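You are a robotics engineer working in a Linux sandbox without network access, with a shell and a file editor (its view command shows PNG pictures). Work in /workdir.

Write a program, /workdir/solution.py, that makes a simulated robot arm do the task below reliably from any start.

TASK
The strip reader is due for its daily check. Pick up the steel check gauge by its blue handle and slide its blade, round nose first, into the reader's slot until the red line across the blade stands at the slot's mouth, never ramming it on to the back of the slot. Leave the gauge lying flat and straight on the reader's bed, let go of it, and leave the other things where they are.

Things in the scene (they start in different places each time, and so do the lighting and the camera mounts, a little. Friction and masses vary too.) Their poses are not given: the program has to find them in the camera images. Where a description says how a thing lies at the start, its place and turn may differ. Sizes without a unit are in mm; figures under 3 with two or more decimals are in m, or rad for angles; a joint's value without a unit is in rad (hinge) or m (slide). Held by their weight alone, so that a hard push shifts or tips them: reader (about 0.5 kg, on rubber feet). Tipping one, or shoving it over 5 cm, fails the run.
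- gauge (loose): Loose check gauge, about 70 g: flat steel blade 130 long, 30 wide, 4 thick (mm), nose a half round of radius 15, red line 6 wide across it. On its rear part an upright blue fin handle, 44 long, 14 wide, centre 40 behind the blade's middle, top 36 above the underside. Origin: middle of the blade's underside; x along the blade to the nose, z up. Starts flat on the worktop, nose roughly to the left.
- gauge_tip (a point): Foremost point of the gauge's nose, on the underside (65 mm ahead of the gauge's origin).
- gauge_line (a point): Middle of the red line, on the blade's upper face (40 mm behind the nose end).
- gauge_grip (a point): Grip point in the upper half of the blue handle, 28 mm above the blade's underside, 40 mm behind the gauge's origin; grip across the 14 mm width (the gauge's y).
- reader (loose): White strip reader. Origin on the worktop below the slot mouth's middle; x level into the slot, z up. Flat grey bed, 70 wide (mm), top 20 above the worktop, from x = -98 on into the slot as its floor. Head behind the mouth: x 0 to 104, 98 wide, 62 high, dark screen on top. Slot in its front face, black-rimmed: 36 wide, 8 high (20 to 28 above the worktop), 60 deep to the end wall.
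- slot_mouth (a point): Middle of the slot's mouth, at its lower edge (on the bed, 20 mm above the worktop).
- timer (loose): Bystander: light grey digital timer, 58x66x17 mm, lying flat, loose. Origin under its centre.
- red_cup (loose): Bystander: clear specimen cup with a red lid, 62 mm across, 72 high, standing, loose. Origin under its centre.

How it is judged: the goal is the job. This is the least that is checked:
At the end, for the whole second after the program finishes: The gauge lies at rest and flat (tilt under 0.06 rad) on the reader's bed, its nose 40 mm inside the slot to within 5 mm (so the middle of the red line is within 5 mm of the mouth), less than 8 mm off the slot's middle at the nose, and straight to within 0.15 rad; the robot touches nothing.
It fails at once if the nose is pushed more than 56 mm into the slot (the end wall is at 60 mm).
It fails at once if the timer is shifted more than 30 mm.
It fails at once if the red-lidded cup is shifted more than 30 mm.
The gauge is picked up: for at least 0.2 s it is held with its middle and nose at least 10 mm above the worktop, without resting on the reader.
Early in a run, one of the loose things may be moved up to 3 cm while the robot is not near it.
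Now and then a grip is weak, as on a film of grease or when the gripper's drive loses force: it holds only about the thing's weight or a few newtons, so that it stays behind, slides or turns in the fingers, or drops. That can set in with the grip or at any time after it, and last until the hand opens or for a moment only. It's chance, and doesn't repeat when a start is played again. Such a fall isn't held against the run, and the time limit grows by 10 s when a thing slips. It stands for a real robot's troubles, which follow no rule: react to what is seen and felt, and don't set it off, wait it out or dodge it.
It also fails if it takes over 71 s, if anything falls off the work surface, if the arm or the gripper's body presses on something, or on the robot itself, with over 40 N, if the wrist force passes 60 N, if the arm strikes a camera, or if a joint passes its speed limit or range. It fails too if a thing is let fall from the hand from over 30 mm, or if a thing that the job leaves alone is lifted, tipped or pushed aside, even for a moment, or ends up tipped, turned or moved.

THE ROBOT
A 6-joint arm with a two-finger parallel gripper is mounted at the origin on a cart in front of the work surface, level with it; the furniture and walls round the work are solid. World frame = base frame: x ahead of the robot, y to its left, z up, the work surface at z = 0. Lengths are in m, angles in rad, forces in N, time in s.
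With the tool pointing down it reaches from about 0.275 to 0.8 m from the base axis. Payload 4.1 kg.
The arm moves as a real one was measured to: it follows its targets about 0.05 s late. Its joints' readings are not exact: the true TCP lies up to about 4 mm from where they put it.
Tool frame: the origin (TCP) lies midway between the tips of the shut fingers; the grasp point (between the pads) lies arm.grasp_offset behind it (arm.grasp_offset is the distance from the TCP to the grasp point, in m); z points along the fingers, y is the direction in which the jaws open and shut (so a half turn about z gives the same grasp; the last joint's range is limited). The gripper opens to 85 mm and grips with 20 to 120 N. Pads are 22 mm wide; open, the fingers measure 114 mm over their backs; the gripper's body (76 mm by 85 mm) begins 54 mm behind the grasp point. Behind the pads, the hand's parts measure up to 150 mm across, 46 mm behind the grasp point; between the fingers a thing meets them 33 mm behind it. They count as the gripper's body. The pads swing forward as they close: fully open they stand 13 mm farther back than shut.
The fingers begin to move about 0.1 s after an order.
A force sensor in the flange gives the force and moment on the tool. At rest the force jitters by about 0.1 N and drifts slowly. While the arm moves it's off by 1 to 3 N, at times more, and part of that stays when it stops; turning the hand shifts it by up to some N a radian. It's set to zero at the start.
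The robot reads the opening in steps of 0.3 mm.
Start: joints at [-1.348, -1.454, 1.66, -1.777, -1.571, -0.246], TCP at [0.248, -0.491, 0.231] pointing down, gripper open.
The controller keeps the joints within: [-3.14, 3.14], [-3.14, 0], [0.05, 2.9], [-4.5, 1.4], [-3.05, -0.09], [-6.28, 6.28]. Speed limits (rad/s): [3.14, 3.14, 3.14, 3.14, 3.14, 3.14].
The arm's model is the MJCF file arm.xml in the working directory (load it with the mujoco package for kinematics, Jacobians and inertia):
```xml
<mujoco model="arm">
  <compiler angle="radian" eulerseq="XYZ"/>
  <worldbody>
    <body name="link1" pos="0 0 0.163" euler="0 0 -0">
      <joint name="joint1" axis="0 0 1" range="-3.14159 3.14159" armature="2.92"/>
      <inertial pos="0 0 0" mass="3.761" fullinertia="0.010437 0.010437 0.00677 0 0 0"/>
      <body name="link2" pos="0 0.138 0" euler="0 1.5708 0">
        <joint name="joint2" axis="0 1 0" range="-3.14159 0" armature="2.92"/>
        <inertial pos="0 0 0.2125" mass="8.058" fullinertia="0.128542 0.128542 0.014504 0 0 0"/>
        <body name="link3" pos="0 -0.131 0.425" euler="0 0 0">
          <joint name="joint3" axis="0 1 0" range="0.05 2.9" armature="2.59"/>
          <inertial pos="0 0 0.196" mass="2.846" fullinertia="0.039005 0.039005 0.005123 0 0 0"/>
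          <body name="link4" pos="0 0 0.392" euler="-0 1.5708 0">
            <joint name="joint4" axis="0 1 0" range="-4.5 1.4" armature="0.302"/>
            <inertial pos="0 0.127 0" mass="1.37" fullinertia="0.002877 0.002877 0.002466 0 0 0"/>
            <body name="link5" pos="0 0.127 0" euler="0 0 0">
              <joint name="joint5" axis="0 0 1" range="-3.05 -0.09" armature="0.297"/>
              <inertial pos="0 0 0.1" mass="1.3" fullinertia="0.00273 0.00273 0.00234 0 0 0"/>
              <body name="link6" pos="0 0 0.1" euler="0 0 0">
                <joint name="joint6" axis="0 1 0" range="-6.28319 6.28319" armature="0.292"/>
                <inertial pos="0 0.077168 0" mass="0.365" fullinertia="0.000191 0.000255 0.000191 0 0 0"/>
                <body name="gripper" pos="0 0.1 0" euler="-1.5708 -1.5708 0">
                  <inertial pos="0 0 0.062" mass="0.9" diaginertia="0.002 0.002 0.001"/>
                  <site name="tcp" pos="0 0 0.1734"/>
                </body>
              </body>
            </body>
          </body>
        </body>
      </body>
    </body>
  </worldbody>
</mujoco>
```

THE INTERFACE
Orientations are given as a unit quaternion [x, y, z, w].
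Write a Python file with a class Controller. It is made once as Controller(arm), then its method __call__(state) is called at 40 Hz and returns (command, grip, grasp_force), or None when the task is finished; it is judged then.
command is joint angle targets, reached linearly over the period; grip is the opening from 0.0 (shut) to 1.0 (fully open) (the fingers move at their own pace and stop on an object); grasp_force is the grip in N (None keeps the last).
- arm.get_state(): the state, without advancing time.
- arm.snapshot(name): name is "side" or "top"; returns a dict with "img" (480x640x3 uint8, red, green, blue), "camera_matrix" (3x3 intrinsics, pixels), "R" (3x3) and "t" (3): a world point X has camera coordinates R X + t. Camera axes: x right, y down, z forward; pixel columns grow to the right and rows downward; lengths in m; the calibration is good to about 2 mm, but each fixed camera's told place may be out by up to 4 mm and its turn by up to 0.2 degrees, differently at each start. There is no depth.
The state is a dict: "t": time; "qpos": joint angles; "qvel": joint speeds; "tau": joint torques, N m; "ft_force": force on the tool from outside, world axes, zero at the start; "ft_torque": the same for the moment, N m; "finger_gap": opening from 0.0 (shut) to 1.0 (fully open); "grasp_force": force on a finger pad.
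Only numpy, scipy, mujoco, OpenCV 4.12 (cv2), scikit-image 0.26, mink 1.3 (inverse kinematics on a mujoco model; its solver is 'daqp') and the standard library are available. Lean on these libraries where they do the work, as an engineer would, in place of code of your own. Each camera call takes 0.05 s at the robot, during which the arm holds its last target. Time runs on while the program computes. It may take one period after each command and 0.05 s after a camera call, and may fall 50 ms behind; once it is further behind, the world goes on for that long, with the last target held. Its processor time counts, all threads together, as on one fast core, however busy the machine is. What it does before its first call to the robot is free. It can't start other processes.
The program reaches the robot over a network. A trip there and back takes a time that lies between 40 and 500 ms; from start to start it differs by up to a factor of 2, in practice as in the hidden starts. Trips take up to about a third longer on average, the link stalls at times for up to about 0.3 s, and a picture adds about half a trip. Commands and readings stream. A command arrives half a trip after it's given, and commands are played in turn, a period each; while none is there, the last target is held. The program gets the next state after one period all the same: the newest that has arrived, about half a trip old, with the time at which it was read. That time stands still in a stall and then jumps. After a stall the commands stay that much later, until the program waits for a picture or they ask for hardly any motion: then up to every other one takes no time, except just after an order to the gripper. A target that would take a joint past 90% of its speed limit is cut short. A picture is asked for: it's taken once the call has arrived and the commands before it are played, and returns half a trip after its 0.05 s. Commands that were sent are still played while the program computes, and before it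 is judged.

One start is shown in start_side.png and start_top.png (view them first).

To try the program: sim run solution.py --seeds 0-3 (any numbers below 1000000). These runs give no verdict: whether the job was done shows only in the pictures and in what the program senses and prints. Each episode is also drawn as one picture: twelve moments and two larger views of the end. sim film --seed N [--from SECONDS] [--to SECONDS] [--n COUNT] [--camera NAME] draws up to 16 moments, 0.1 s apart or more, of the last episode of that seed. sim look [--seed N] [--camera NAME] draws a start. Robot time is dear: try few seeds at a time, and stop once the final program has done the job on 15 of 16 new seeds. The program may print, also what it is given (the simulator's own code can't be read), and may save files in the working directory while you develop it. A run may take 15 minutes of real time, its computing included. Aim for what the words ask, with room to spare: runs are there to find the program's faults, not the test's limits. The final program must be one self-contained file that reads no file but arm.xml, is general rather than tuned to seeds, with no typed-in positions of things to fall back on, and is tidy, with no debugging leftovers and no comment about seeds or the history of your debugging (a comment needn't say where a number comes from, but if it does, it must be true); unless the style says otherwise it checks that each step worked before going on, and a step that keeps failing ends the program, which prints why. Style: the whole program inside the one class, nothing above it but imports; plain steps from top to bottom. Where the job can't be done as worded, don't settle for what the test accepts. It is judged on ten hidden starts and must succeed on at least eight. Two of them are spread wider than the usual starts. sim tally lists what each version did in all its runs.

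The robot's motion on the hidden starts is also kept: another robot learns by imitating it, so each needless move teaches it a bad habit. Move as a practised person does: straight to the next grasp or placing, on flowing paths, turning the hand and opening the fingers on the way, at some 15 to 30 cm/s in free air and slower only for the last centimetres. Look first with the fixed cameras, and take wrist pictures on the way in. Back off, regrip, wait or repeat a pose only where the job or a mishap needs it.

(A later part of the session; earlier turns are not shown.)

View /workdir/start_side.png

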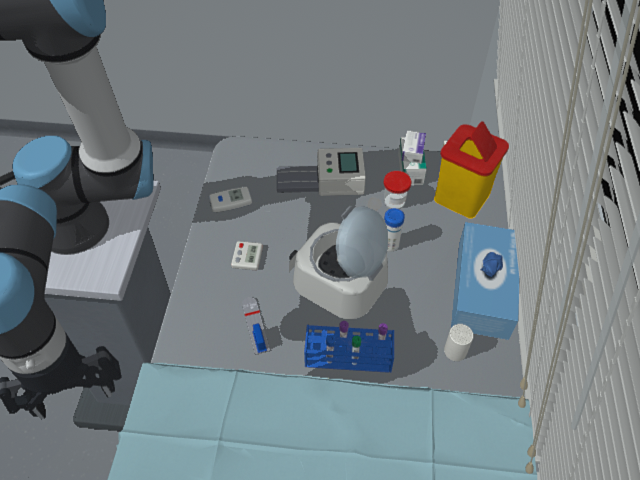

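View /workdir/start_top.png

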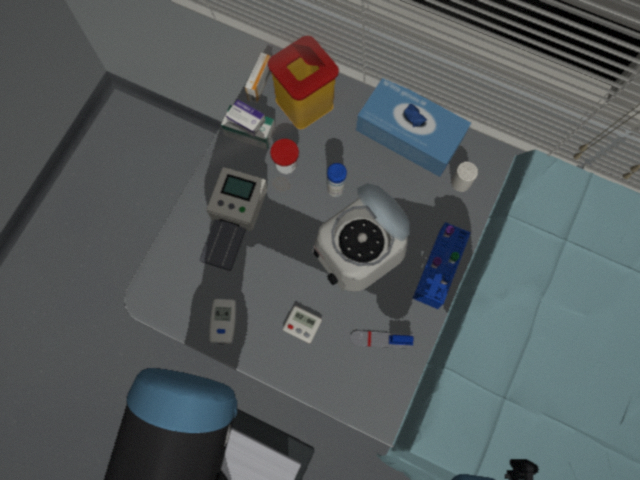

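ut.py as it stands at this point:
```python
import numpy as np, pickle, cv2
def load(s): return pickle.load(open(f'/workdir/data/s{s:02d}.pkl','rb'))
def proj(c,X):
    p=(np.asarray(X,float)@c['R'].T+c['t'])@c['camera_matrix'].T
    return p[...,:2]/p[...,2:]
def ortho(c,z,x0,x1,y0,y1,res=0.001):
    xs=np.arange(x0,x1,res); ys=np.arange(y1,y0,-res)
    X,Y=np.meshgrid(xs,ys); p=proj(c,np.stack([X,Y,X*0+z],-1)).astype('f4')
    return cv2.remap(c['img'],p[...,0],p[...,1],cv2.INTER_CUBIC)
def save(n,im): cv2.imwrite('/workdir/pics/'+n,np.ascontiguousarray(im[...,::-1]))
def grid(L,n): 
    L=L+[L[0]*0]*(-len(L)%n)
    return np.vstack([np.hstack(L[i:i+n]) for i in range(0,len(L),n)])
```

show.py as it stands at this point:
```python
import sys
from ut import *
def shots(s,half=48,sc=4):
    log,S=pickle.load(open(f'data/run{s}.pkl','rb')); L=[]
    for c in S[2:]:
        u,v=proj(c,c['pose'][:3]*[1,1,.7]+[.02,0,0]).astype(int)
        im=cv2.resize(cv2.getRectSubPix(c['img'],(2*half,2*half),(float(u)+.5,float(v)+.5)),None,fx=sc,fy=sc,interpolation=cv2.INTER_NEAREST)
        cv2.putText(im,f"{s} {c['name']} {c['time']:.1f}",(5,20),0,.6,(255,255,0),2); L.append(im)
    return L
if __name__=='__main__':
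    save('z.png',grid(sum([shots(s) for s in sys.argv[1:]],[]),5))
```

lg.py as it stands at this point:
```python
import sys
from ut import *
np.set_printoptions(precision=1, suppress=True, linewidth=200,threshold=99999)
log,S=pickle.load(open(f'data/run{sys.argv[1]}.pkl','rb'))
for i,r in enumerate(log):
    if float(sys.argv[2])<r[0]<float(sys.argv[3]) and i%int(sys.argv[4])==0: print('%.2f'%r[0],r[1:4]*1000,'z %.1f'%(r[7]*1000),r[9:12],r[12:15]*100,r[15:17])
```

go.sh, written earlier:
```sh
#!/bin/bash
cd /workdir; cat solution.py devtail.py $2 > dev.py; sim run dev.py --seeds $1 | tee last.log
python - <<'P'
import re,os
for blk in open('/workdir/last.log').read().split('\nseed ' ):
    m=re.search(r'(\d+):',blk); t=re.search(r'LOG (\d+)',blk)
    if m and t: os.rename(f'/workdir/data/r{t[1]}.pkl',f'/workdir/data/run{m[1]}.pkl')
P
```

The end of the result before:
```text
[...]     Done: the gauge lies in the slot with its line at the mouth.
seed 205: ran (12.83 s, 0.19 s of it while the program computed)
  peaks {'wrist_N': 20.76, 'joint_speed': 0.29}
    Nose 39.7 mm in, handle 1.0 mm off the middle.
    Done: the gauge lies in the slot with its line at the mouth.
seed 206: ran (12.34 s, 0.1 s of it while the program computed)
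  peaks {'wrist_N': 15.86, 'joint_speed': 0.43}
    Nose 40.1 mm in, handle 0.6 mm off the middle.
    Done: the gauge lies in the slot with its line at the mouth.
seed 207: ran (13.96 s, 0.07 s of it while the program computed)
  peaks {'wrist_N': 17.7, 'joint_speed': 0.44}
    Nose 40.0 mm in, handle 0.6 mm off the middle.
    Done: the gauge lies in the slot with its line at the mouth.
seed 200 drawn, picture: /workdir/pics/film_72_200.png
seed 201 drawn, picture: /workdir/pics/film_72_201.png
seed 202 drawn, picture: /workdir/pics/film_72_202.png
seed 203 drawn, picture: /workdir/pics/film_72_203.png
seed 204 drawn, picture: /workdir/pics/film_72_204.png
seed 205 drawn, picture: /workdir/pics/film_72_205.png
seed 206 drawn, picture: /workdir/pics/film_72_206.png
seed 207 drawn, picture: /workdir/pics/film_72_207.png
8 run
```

```bash
cd /workdir; sim run solution.py --seeds 208-215 | grep -v printed: | sed "s,(forces.*limit): ,,"; python - <<'E'
import cv2,glob,numpy as np
from ut import grid
L=[];B=[]
for s in range(200,216):
    im=cv2.imread(glob.glob(f'pics/film_*_{s}.png')[0])
    c=cv2.resize(im[675+70:675+340,600+170:600+450],None,fx=1.7,fy=1.7,interpolation=cv2.INTER_CUBIC); cv2.putText(c,str(s),(5,25),0,.8,(0,255,255),2); L.append(c)
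    a=im[20:200,80:260]; b=im[470:650,980:1160]; B.append(np.hstack([a,b,cv2.absdiff(a,b)]))
cv2.imwrite('pics/z.png',grid(L,4)); cv2.imwrite('pics/z2.png',grid(B,3))
E
```

View /workdir/pics/z.png

View /workdir/pics/z2.png

```text
seed 208: ran (14.0 s, 0.11 s of it while the program computed)
  peaks {'wrist_N': 14.94, 'joint_speed': 0.45}
    Nose 39.9 mm in, handle -0.5 mm off the middle.
    Done: the gauge lies in the slot with its line at the mouth.
seed 209: ran (17.74 s, 0.29 s of it while the program computed)
  peaks {'wrist_N': 28.93, 'joint_speed': 0.5}
    The blade caught on the slot's rim: easing off and laying it down.
    Nose 32.8 mm in, handle 1.2 mm off the middle.
    12.2 s: the gauge is not seated
    Nose 40.2 mm in, handle 0.7 mm off the middle.
    Done: the gauge lies in the slot with its line at the mouth.
seed 210: ran (14.21 s, 0.2 s of it while the program computed)
  peaks {'wrist_N': 21.01, 'joint_speed': 0.44}
    Nose 39.8 mm in, handle -0.4 mm off the middle.
    Done: the gauge lies in the slot with its line at the mouth.
seed 211: ran (14.33 s, 0.17 s of it while the program computed)
  peaks {'wrist_N': 24.75, 'joint_speed': 0.4}
    Nose 39.7 mm in, handle 1.2 mm off the middle.
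    Done: the gauge lies in the slot with its line at the mouth.
seed 212: ran (15.62 s, 0.07 s of it while the program computed)
  peaks {'wrist_N': 20.42, 'joint_speed': 0.53}
    5.8 s: the gauge has slipped out of the fingers
    Nose 39.3 mm in, handle 0.9 mm off the middle.
    Done: the gauge lies in the slot with its line at the mouth.
seed 213: ran (13.12 s, 0.16 s of it while the program computed)
  peaks {'wrist_N': 23.63, 'joint_speed': 0.27}
    Nose 40.3 mm in, handle -0.1 mm off the middle.
    Done: the gauge lies in the slot with its line at the mouth.
seed 214: ran (14.8 s, 0.16 s of it while the program computed)
  peaks {'wrist_N': 21.02, 'joint_speed': 0.5}
    Nose 39.3 mm in, handle 0.1 mm off the middle.
    Done: the gauge lies in the slot with its line at the mouth.
seed 215: ran (17.18 s, 0.51 s of it while the program computed)
  peaks {'wrist_N': 19.56, 'joint_speed': 0.41}
    Nose 48.9 mm in, handle 1.0 mm off the middle.
    11.5 s: the gauge is not seated
    Nose 39.6 mm in, handle 2.7 mm off the middle.
    Done: the gauge lies in the slot with its line at the mouth.
seed 208 drawn, picture: /workdir/pics/film_80_208.png
seed 209 drawn, picture: /workdir/pics/film_80_209.png
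seed 210 drawn, picture: /workdir/pics/film_80_210.png
seed 211 drawn, picture: /workdir/pics/film_80_211.png
seed 212 drawn, picture: /workdir/pics/film_80_212.png
seed 213 drawn, picture: /workdir/pics/film_80_213.png
seed 214 drawn, picture: /workdir/pics/film_80_214.png
seed 215 drawn, picture: /workdir/pics/film_80_215.png
8 run
```

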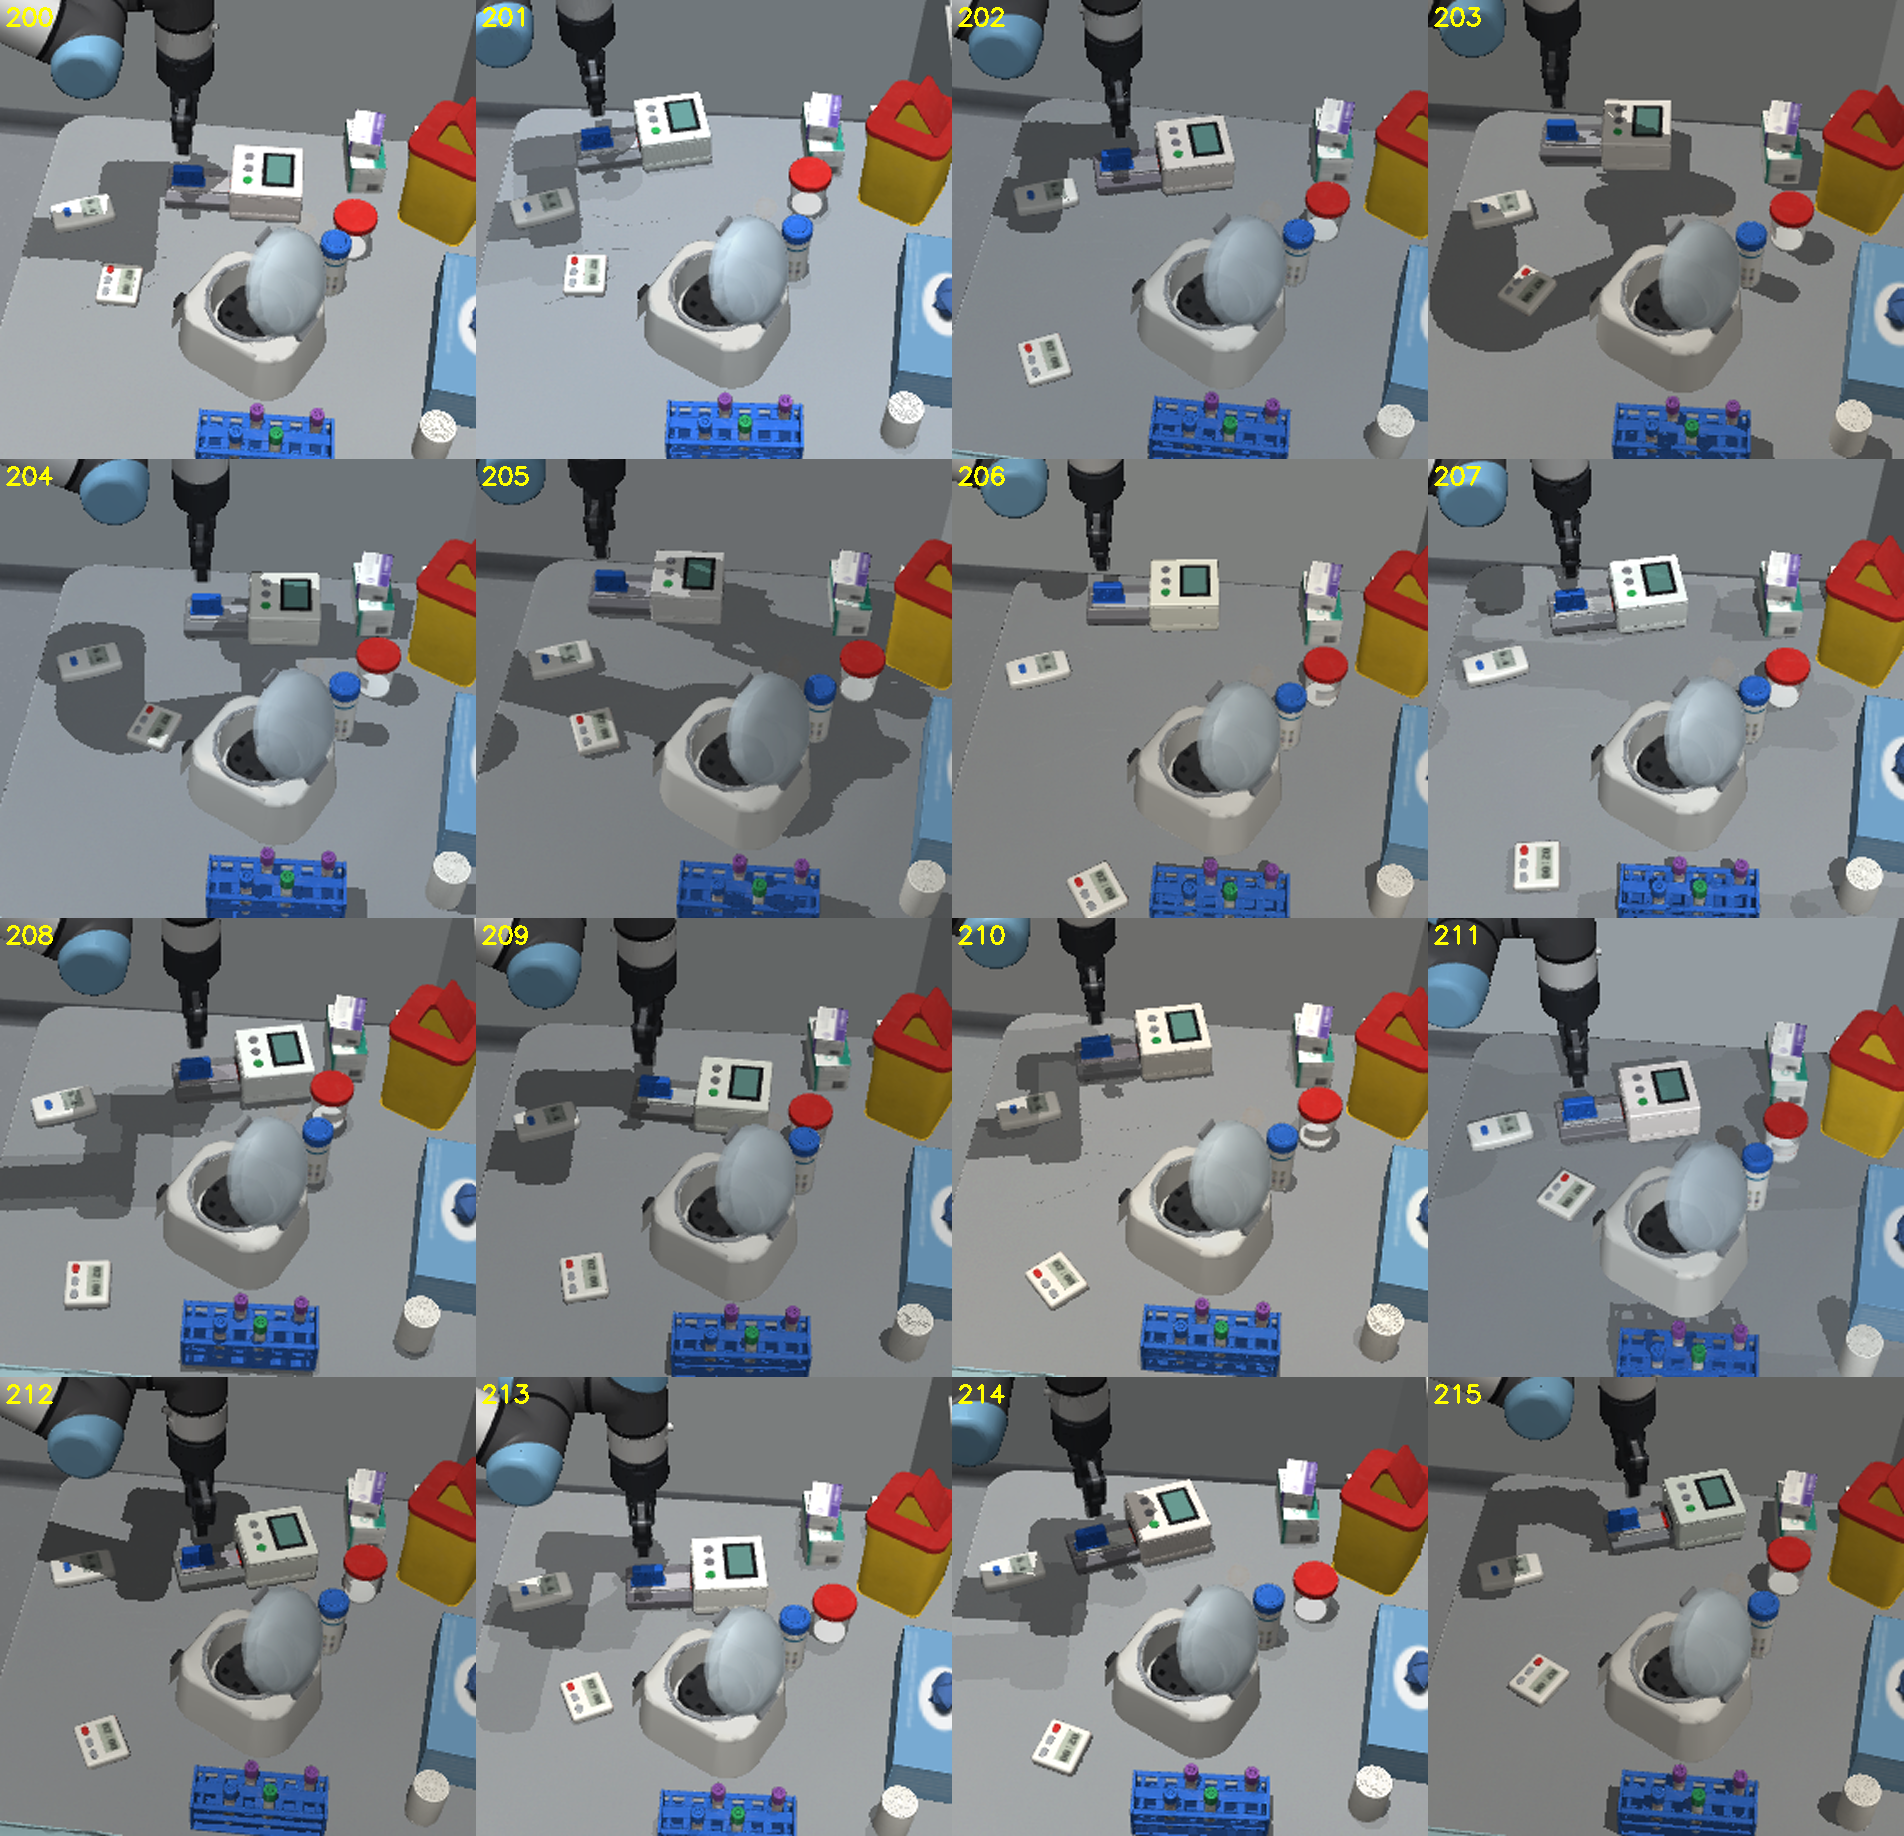

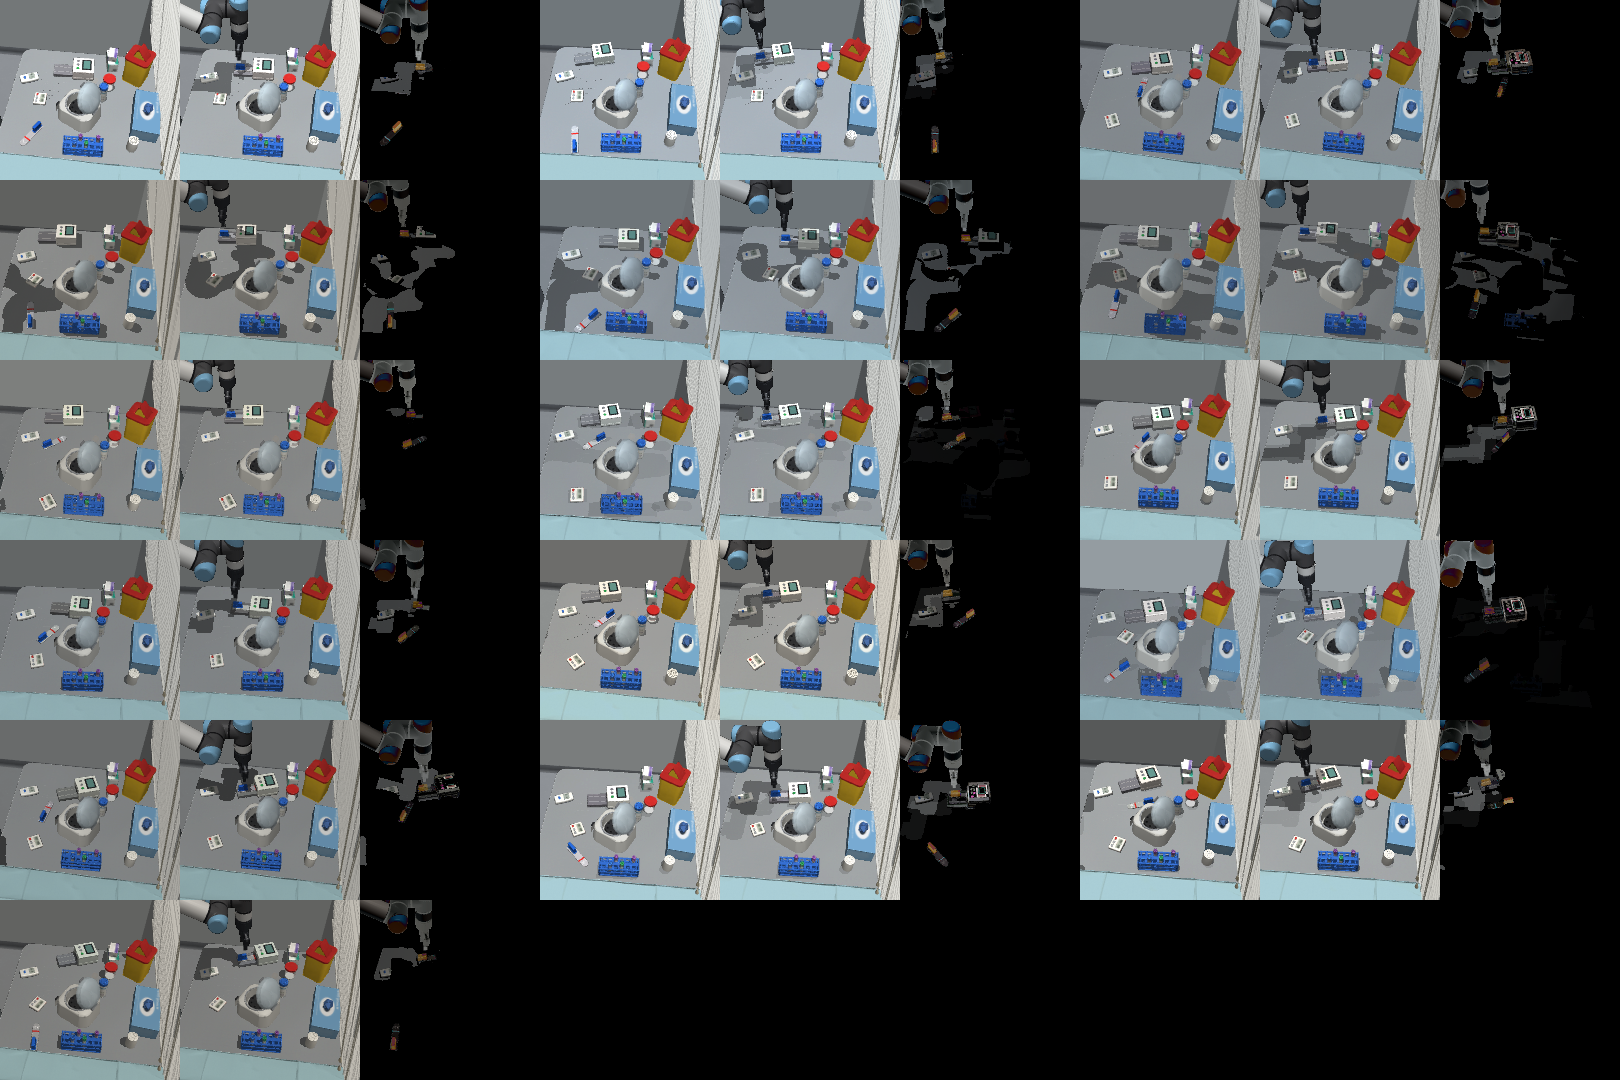

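```bash
cd /workdir; sim film --seed 215 --from 6.4 --to 11.6 --n 16; cp pics/part_*_215.png pics/a215.png; ./go.sh 209,215; python show.py 215 209; python lg.py 209 9.0 11.2 2
```

View /workdir/pics/z.png

View /workdir/pics/a215.png

```text
picture: /workdir/pics/part_2_215.png
seed 209: ran (13.12 s, 0.14 s of it while the program computed)
  peaks {'wrist_N': 19.82, 'joint_speed': 0.5}
     0.5 survey [432.3 -27.2   0.  899.9] reader [550.  159.8  20.  -43.1]
     3.4 MOVED [ 6.4 24.7  0.   8.4]
     7.2 line [-3.2  0.7  0. ] reader [550.  159.8  20.  -42. ]
     8.1 creep 0.70s from 40.5 37.6
     9.2 line [0.3 0.3 0. ] reader [550.  159.9  20.  -42. ]
    Nose 40.0 mm in, handle 1.3 mm off the middle.
    Done: the gauge lies in the slot with its line at the mouth.
    LOG 1799217901704 gripF [27.2 27.2]
seed 215: ran (25.31 s, 0.67 s of it while the program computed)
  peaks {'wrist_N': 26.97, 'joint_speed': 0.41}
     0.4 survey [ 434.9 -275.     0.  1658.3] reader [552.7 240.5  20.  376.3]
     6.9 line [-7.8 -3.3  0. ] reader [552.7 240.5  20.  381.1]
     7.8 creep 0.06s from 40.5 45.0
    The gauge has turned in the fingers: pressing it flat on the bed.
     7.8 creep 1.17s from 45.0 38.0
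     9.4 line [ 1.9  6.3 -0. ] reader [552.7 240.5  20.  381.3]
    Nose 47.1 mm in, handle 3.2 mm off the middle.
    12.0 s: the gauge is not seated
     14.4 line None reader [552.7 240.5  20.  381.2]
    Nose 43.2 mm in, handle 1.8 mm off the middle.
    16.1 s: the gauge is not seated
     18.3 line [-9.7 -4.7 -0. ] reader [552.7 240.5  20.  381.3]
    Nose 51.8 mm in, handle 2.4 mm off the middle.
    20.0 s: the gauge is not seated
     22.1 line None reader [552.5 240.9  20.  381.4]
    Nose 41.1 mm in, handle 3.5 mm off the middle.
    Done: the gauge lies in the slot with its line at the mouth.
    LOG 1799217901584 gripF [ 5.8 32.2]
2 run
9.24 [441.7 163.7  38.8] z 38.7 [ 1.7 -2.2 -0.5] [ 1.7  2.1 10.5] [13.4 27.2]
9.30 [442.8 163.5  38.8] z 38.7 [ 1.7 -2.3 -0.6] [ 1.9  0.7 11.1] [13.4 27.2]
9.35 [444.7 163.3  38.8] z 38.7 [ 1.8 -2.1 -0.5] [ 3.1  1.7 11.2] [13.4 27.2]
9.40 [446.9 163.2  38.8] z 38.7 [ 1.8 -2.1 -0.4] [ 1.3  1.8 10.5] [13.4 27.2]
9.45 [449.1 163.1  38.8] z 38.7 [ 1.4 -2.1 -0.2] [ 2.5  5.8 11.6] [13.4 27.2]
9.50 [451.3 163.   38.8] z 38.7 [ 1.3 -2.6 -0.6] [ 2.1  7.4 11.1] [13.4 27.2]
9.55 [453.5 162.9  38.8] z 38.7 [ 1.4 -2.3 -0.3] [ 1.1  6.5 10.8] [13.4 27.2]
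9.59 [455.8 162.9  38.8] z 38.7 [ 0.9 -2.3 -0.7] [ 1.7  3.4 10.5] [13.4 27.2]
9.66 [458.  162.8  38.8] z 38.7 [ 1.3 -2.  -0.5] [1.5 2.  9.5] [13.4 27.2]
9.71 [460.2 162.7  38.8] z 38.8 [ 1.4 -1.9 -0.4] [3.1 3.3 9.7] [13.4 27.2]
9.76 [462.4 162.6  38.8] z 38.7 [ 0.9 -2.3 -0.4] [2.8 4.9 8. ] [13.4 27.2]
9.81 [464.6 162.5  38.8] z 38.7 [ 1.1 -2.3 -0.7] [1.5 1.4 9.8] [13.4 27.2]
9.86 [466.8 162.4  38.8] z 38.7 [ 1.1 -2.1 -0.5] [1.9 1.  8.3] [13.4 27.2]
9.90 [469.  162.3  38.8] z 38.7 [ 1.2 -2.3 -0.2] [ 2.2  1.7 10.2] [13.4 27.2]
9.95 [471.2 162.2  38.7] z 38.7 [ 1.3 -2.6 -0.4] [ 2.2 -0.  11.1] [13.4 27.2]
10.01 [473.5 162.1  38.7] z 38.7 [ 1.8 -1.9 -0.3] [ 2.1  0.5 10.2] [13.4 27.2]
10.05 [475.7 162.   38.7] z 38.7 [ 1.8 -1.9 -0. ] [ 2.3  2.2 11.1] [13.4 27.2]
10.11 [477.9 161.9  38.7] z 38.7 [ 1.6 -2.2 -0.3] [0.3 1.4 9.4] [13.4 27.2]
10.15 [480.1 161.8  38.6] z 38.7 [ 1.8 -2.3 -0.2] [ 1.1  2.2 11.1] [13.4 27.2]
10.18 [482.3 161.7  38.5] z 38.7 [ 1.8 -2.1 -0.8] [1.9 0.4 8.9] [13.4 27.2]
10.26 [484.5 161.6  38.4] z 38.7 [ 1.2 -2.3  0. ] [1.6 1.8 9.8] [13.4 27.2]
10.30 [486.4 161.6  38.3] z 38.7 [ 1.2 -2.1 -0.2] [1.  1.8 9.9] [13.4 27.2]
10.34 [487.6 161.5  38.2] z 38.6 [ 1.  -2.4 -0.2] [0.4 2.9 9.3] [13.4 27.2]
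10.40 [487.9 161.5  38.2] z 38.6 [ 1.6 -2.5 -0.5] [1.4 1.7 9. ] [13.4 27.2]
10.43 [487.9 161.5  38.2] z 38.5 [ 1.2 -2.4 -0.4] [ 2.3  1.9 10.5] [13.4 27.2]
10.49 [487.9 161.5  38.2] z 38.4 [ 1.7 -1.9 -0.3] [ 2.6  0.5 11.2] [13.4 27.2]
10.56 [487.9 161.5  38.2] z 38.3 [ 2.2 -2.4 -0.2] [ 1.  -5.1  9.2] [13.4 27.2]
10.61 [487.9 161.5  38.2] z 38.2 [ 1.5 -2.2  0.1] [ 1.5 -6.9  9.7] [13.4 27.2]
10.64 [487.9 161.5  38.2] z 38.1 [ 1.4 -2.2  0.2] [ 1.5 -4.7  9.7] [13.4 27.3]
10.70 [487.9 161.5  38.2] z 38.1 [ 1.3 -2.2  0.2] [ 0.7 -9.4  8.3] [13.4 27.3]
10.75 [487.9 161.5  38.2] z 38.1 [ 1.5 -2.3  0.2] [1.7 0.1 9.6] [19.2  0. ]
10.80 [487.9 161.5  38.3] z 38.1 [ 1.4 -2.3  0.1] [1.1 0.  9.7] [26.6  0. ]
10.86 [487.9 161.5  39.7] z 38.1 [ 1.5 -2.   0. ] [ 1.8 -0.  10.2] [35.3  0. ]
10.90 [487.9 161.5  43.1] z 38.2 [ 1.5 -2.2  0.2] [ 1.  -0.6  9.8] [41.3  0. ]
10.96 [487.9 161.5  48.9] z 38.2 [ 1.4 -2.1  0.2] [1.9 1.6 9.3] [50.1  0. ]
11.00 [487.9 161.5  57.3] z 38.2 [ 1.5 -2.2 -0.5] [ 2.5 -0.3  9.3] [52.6  0. ]
11.06 [487.9 161.5  67.4] z 39.4 [ 1.2 -2.1 -0.8] [0.8 0.3 9.2] [52.8  0. ]
11.10 [487.9 161.5  78.4] z 41.2 [ 1.8 -2.  -1.4] [ 3.1 -2.4 10.4] [52.8  0. ]
11.16 [487.9 161.5  89.1] z 46.5 [ 2.6 -2.3 -1.6] [ 4.1 -1.3 10.6] [52.8  0. ]
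```

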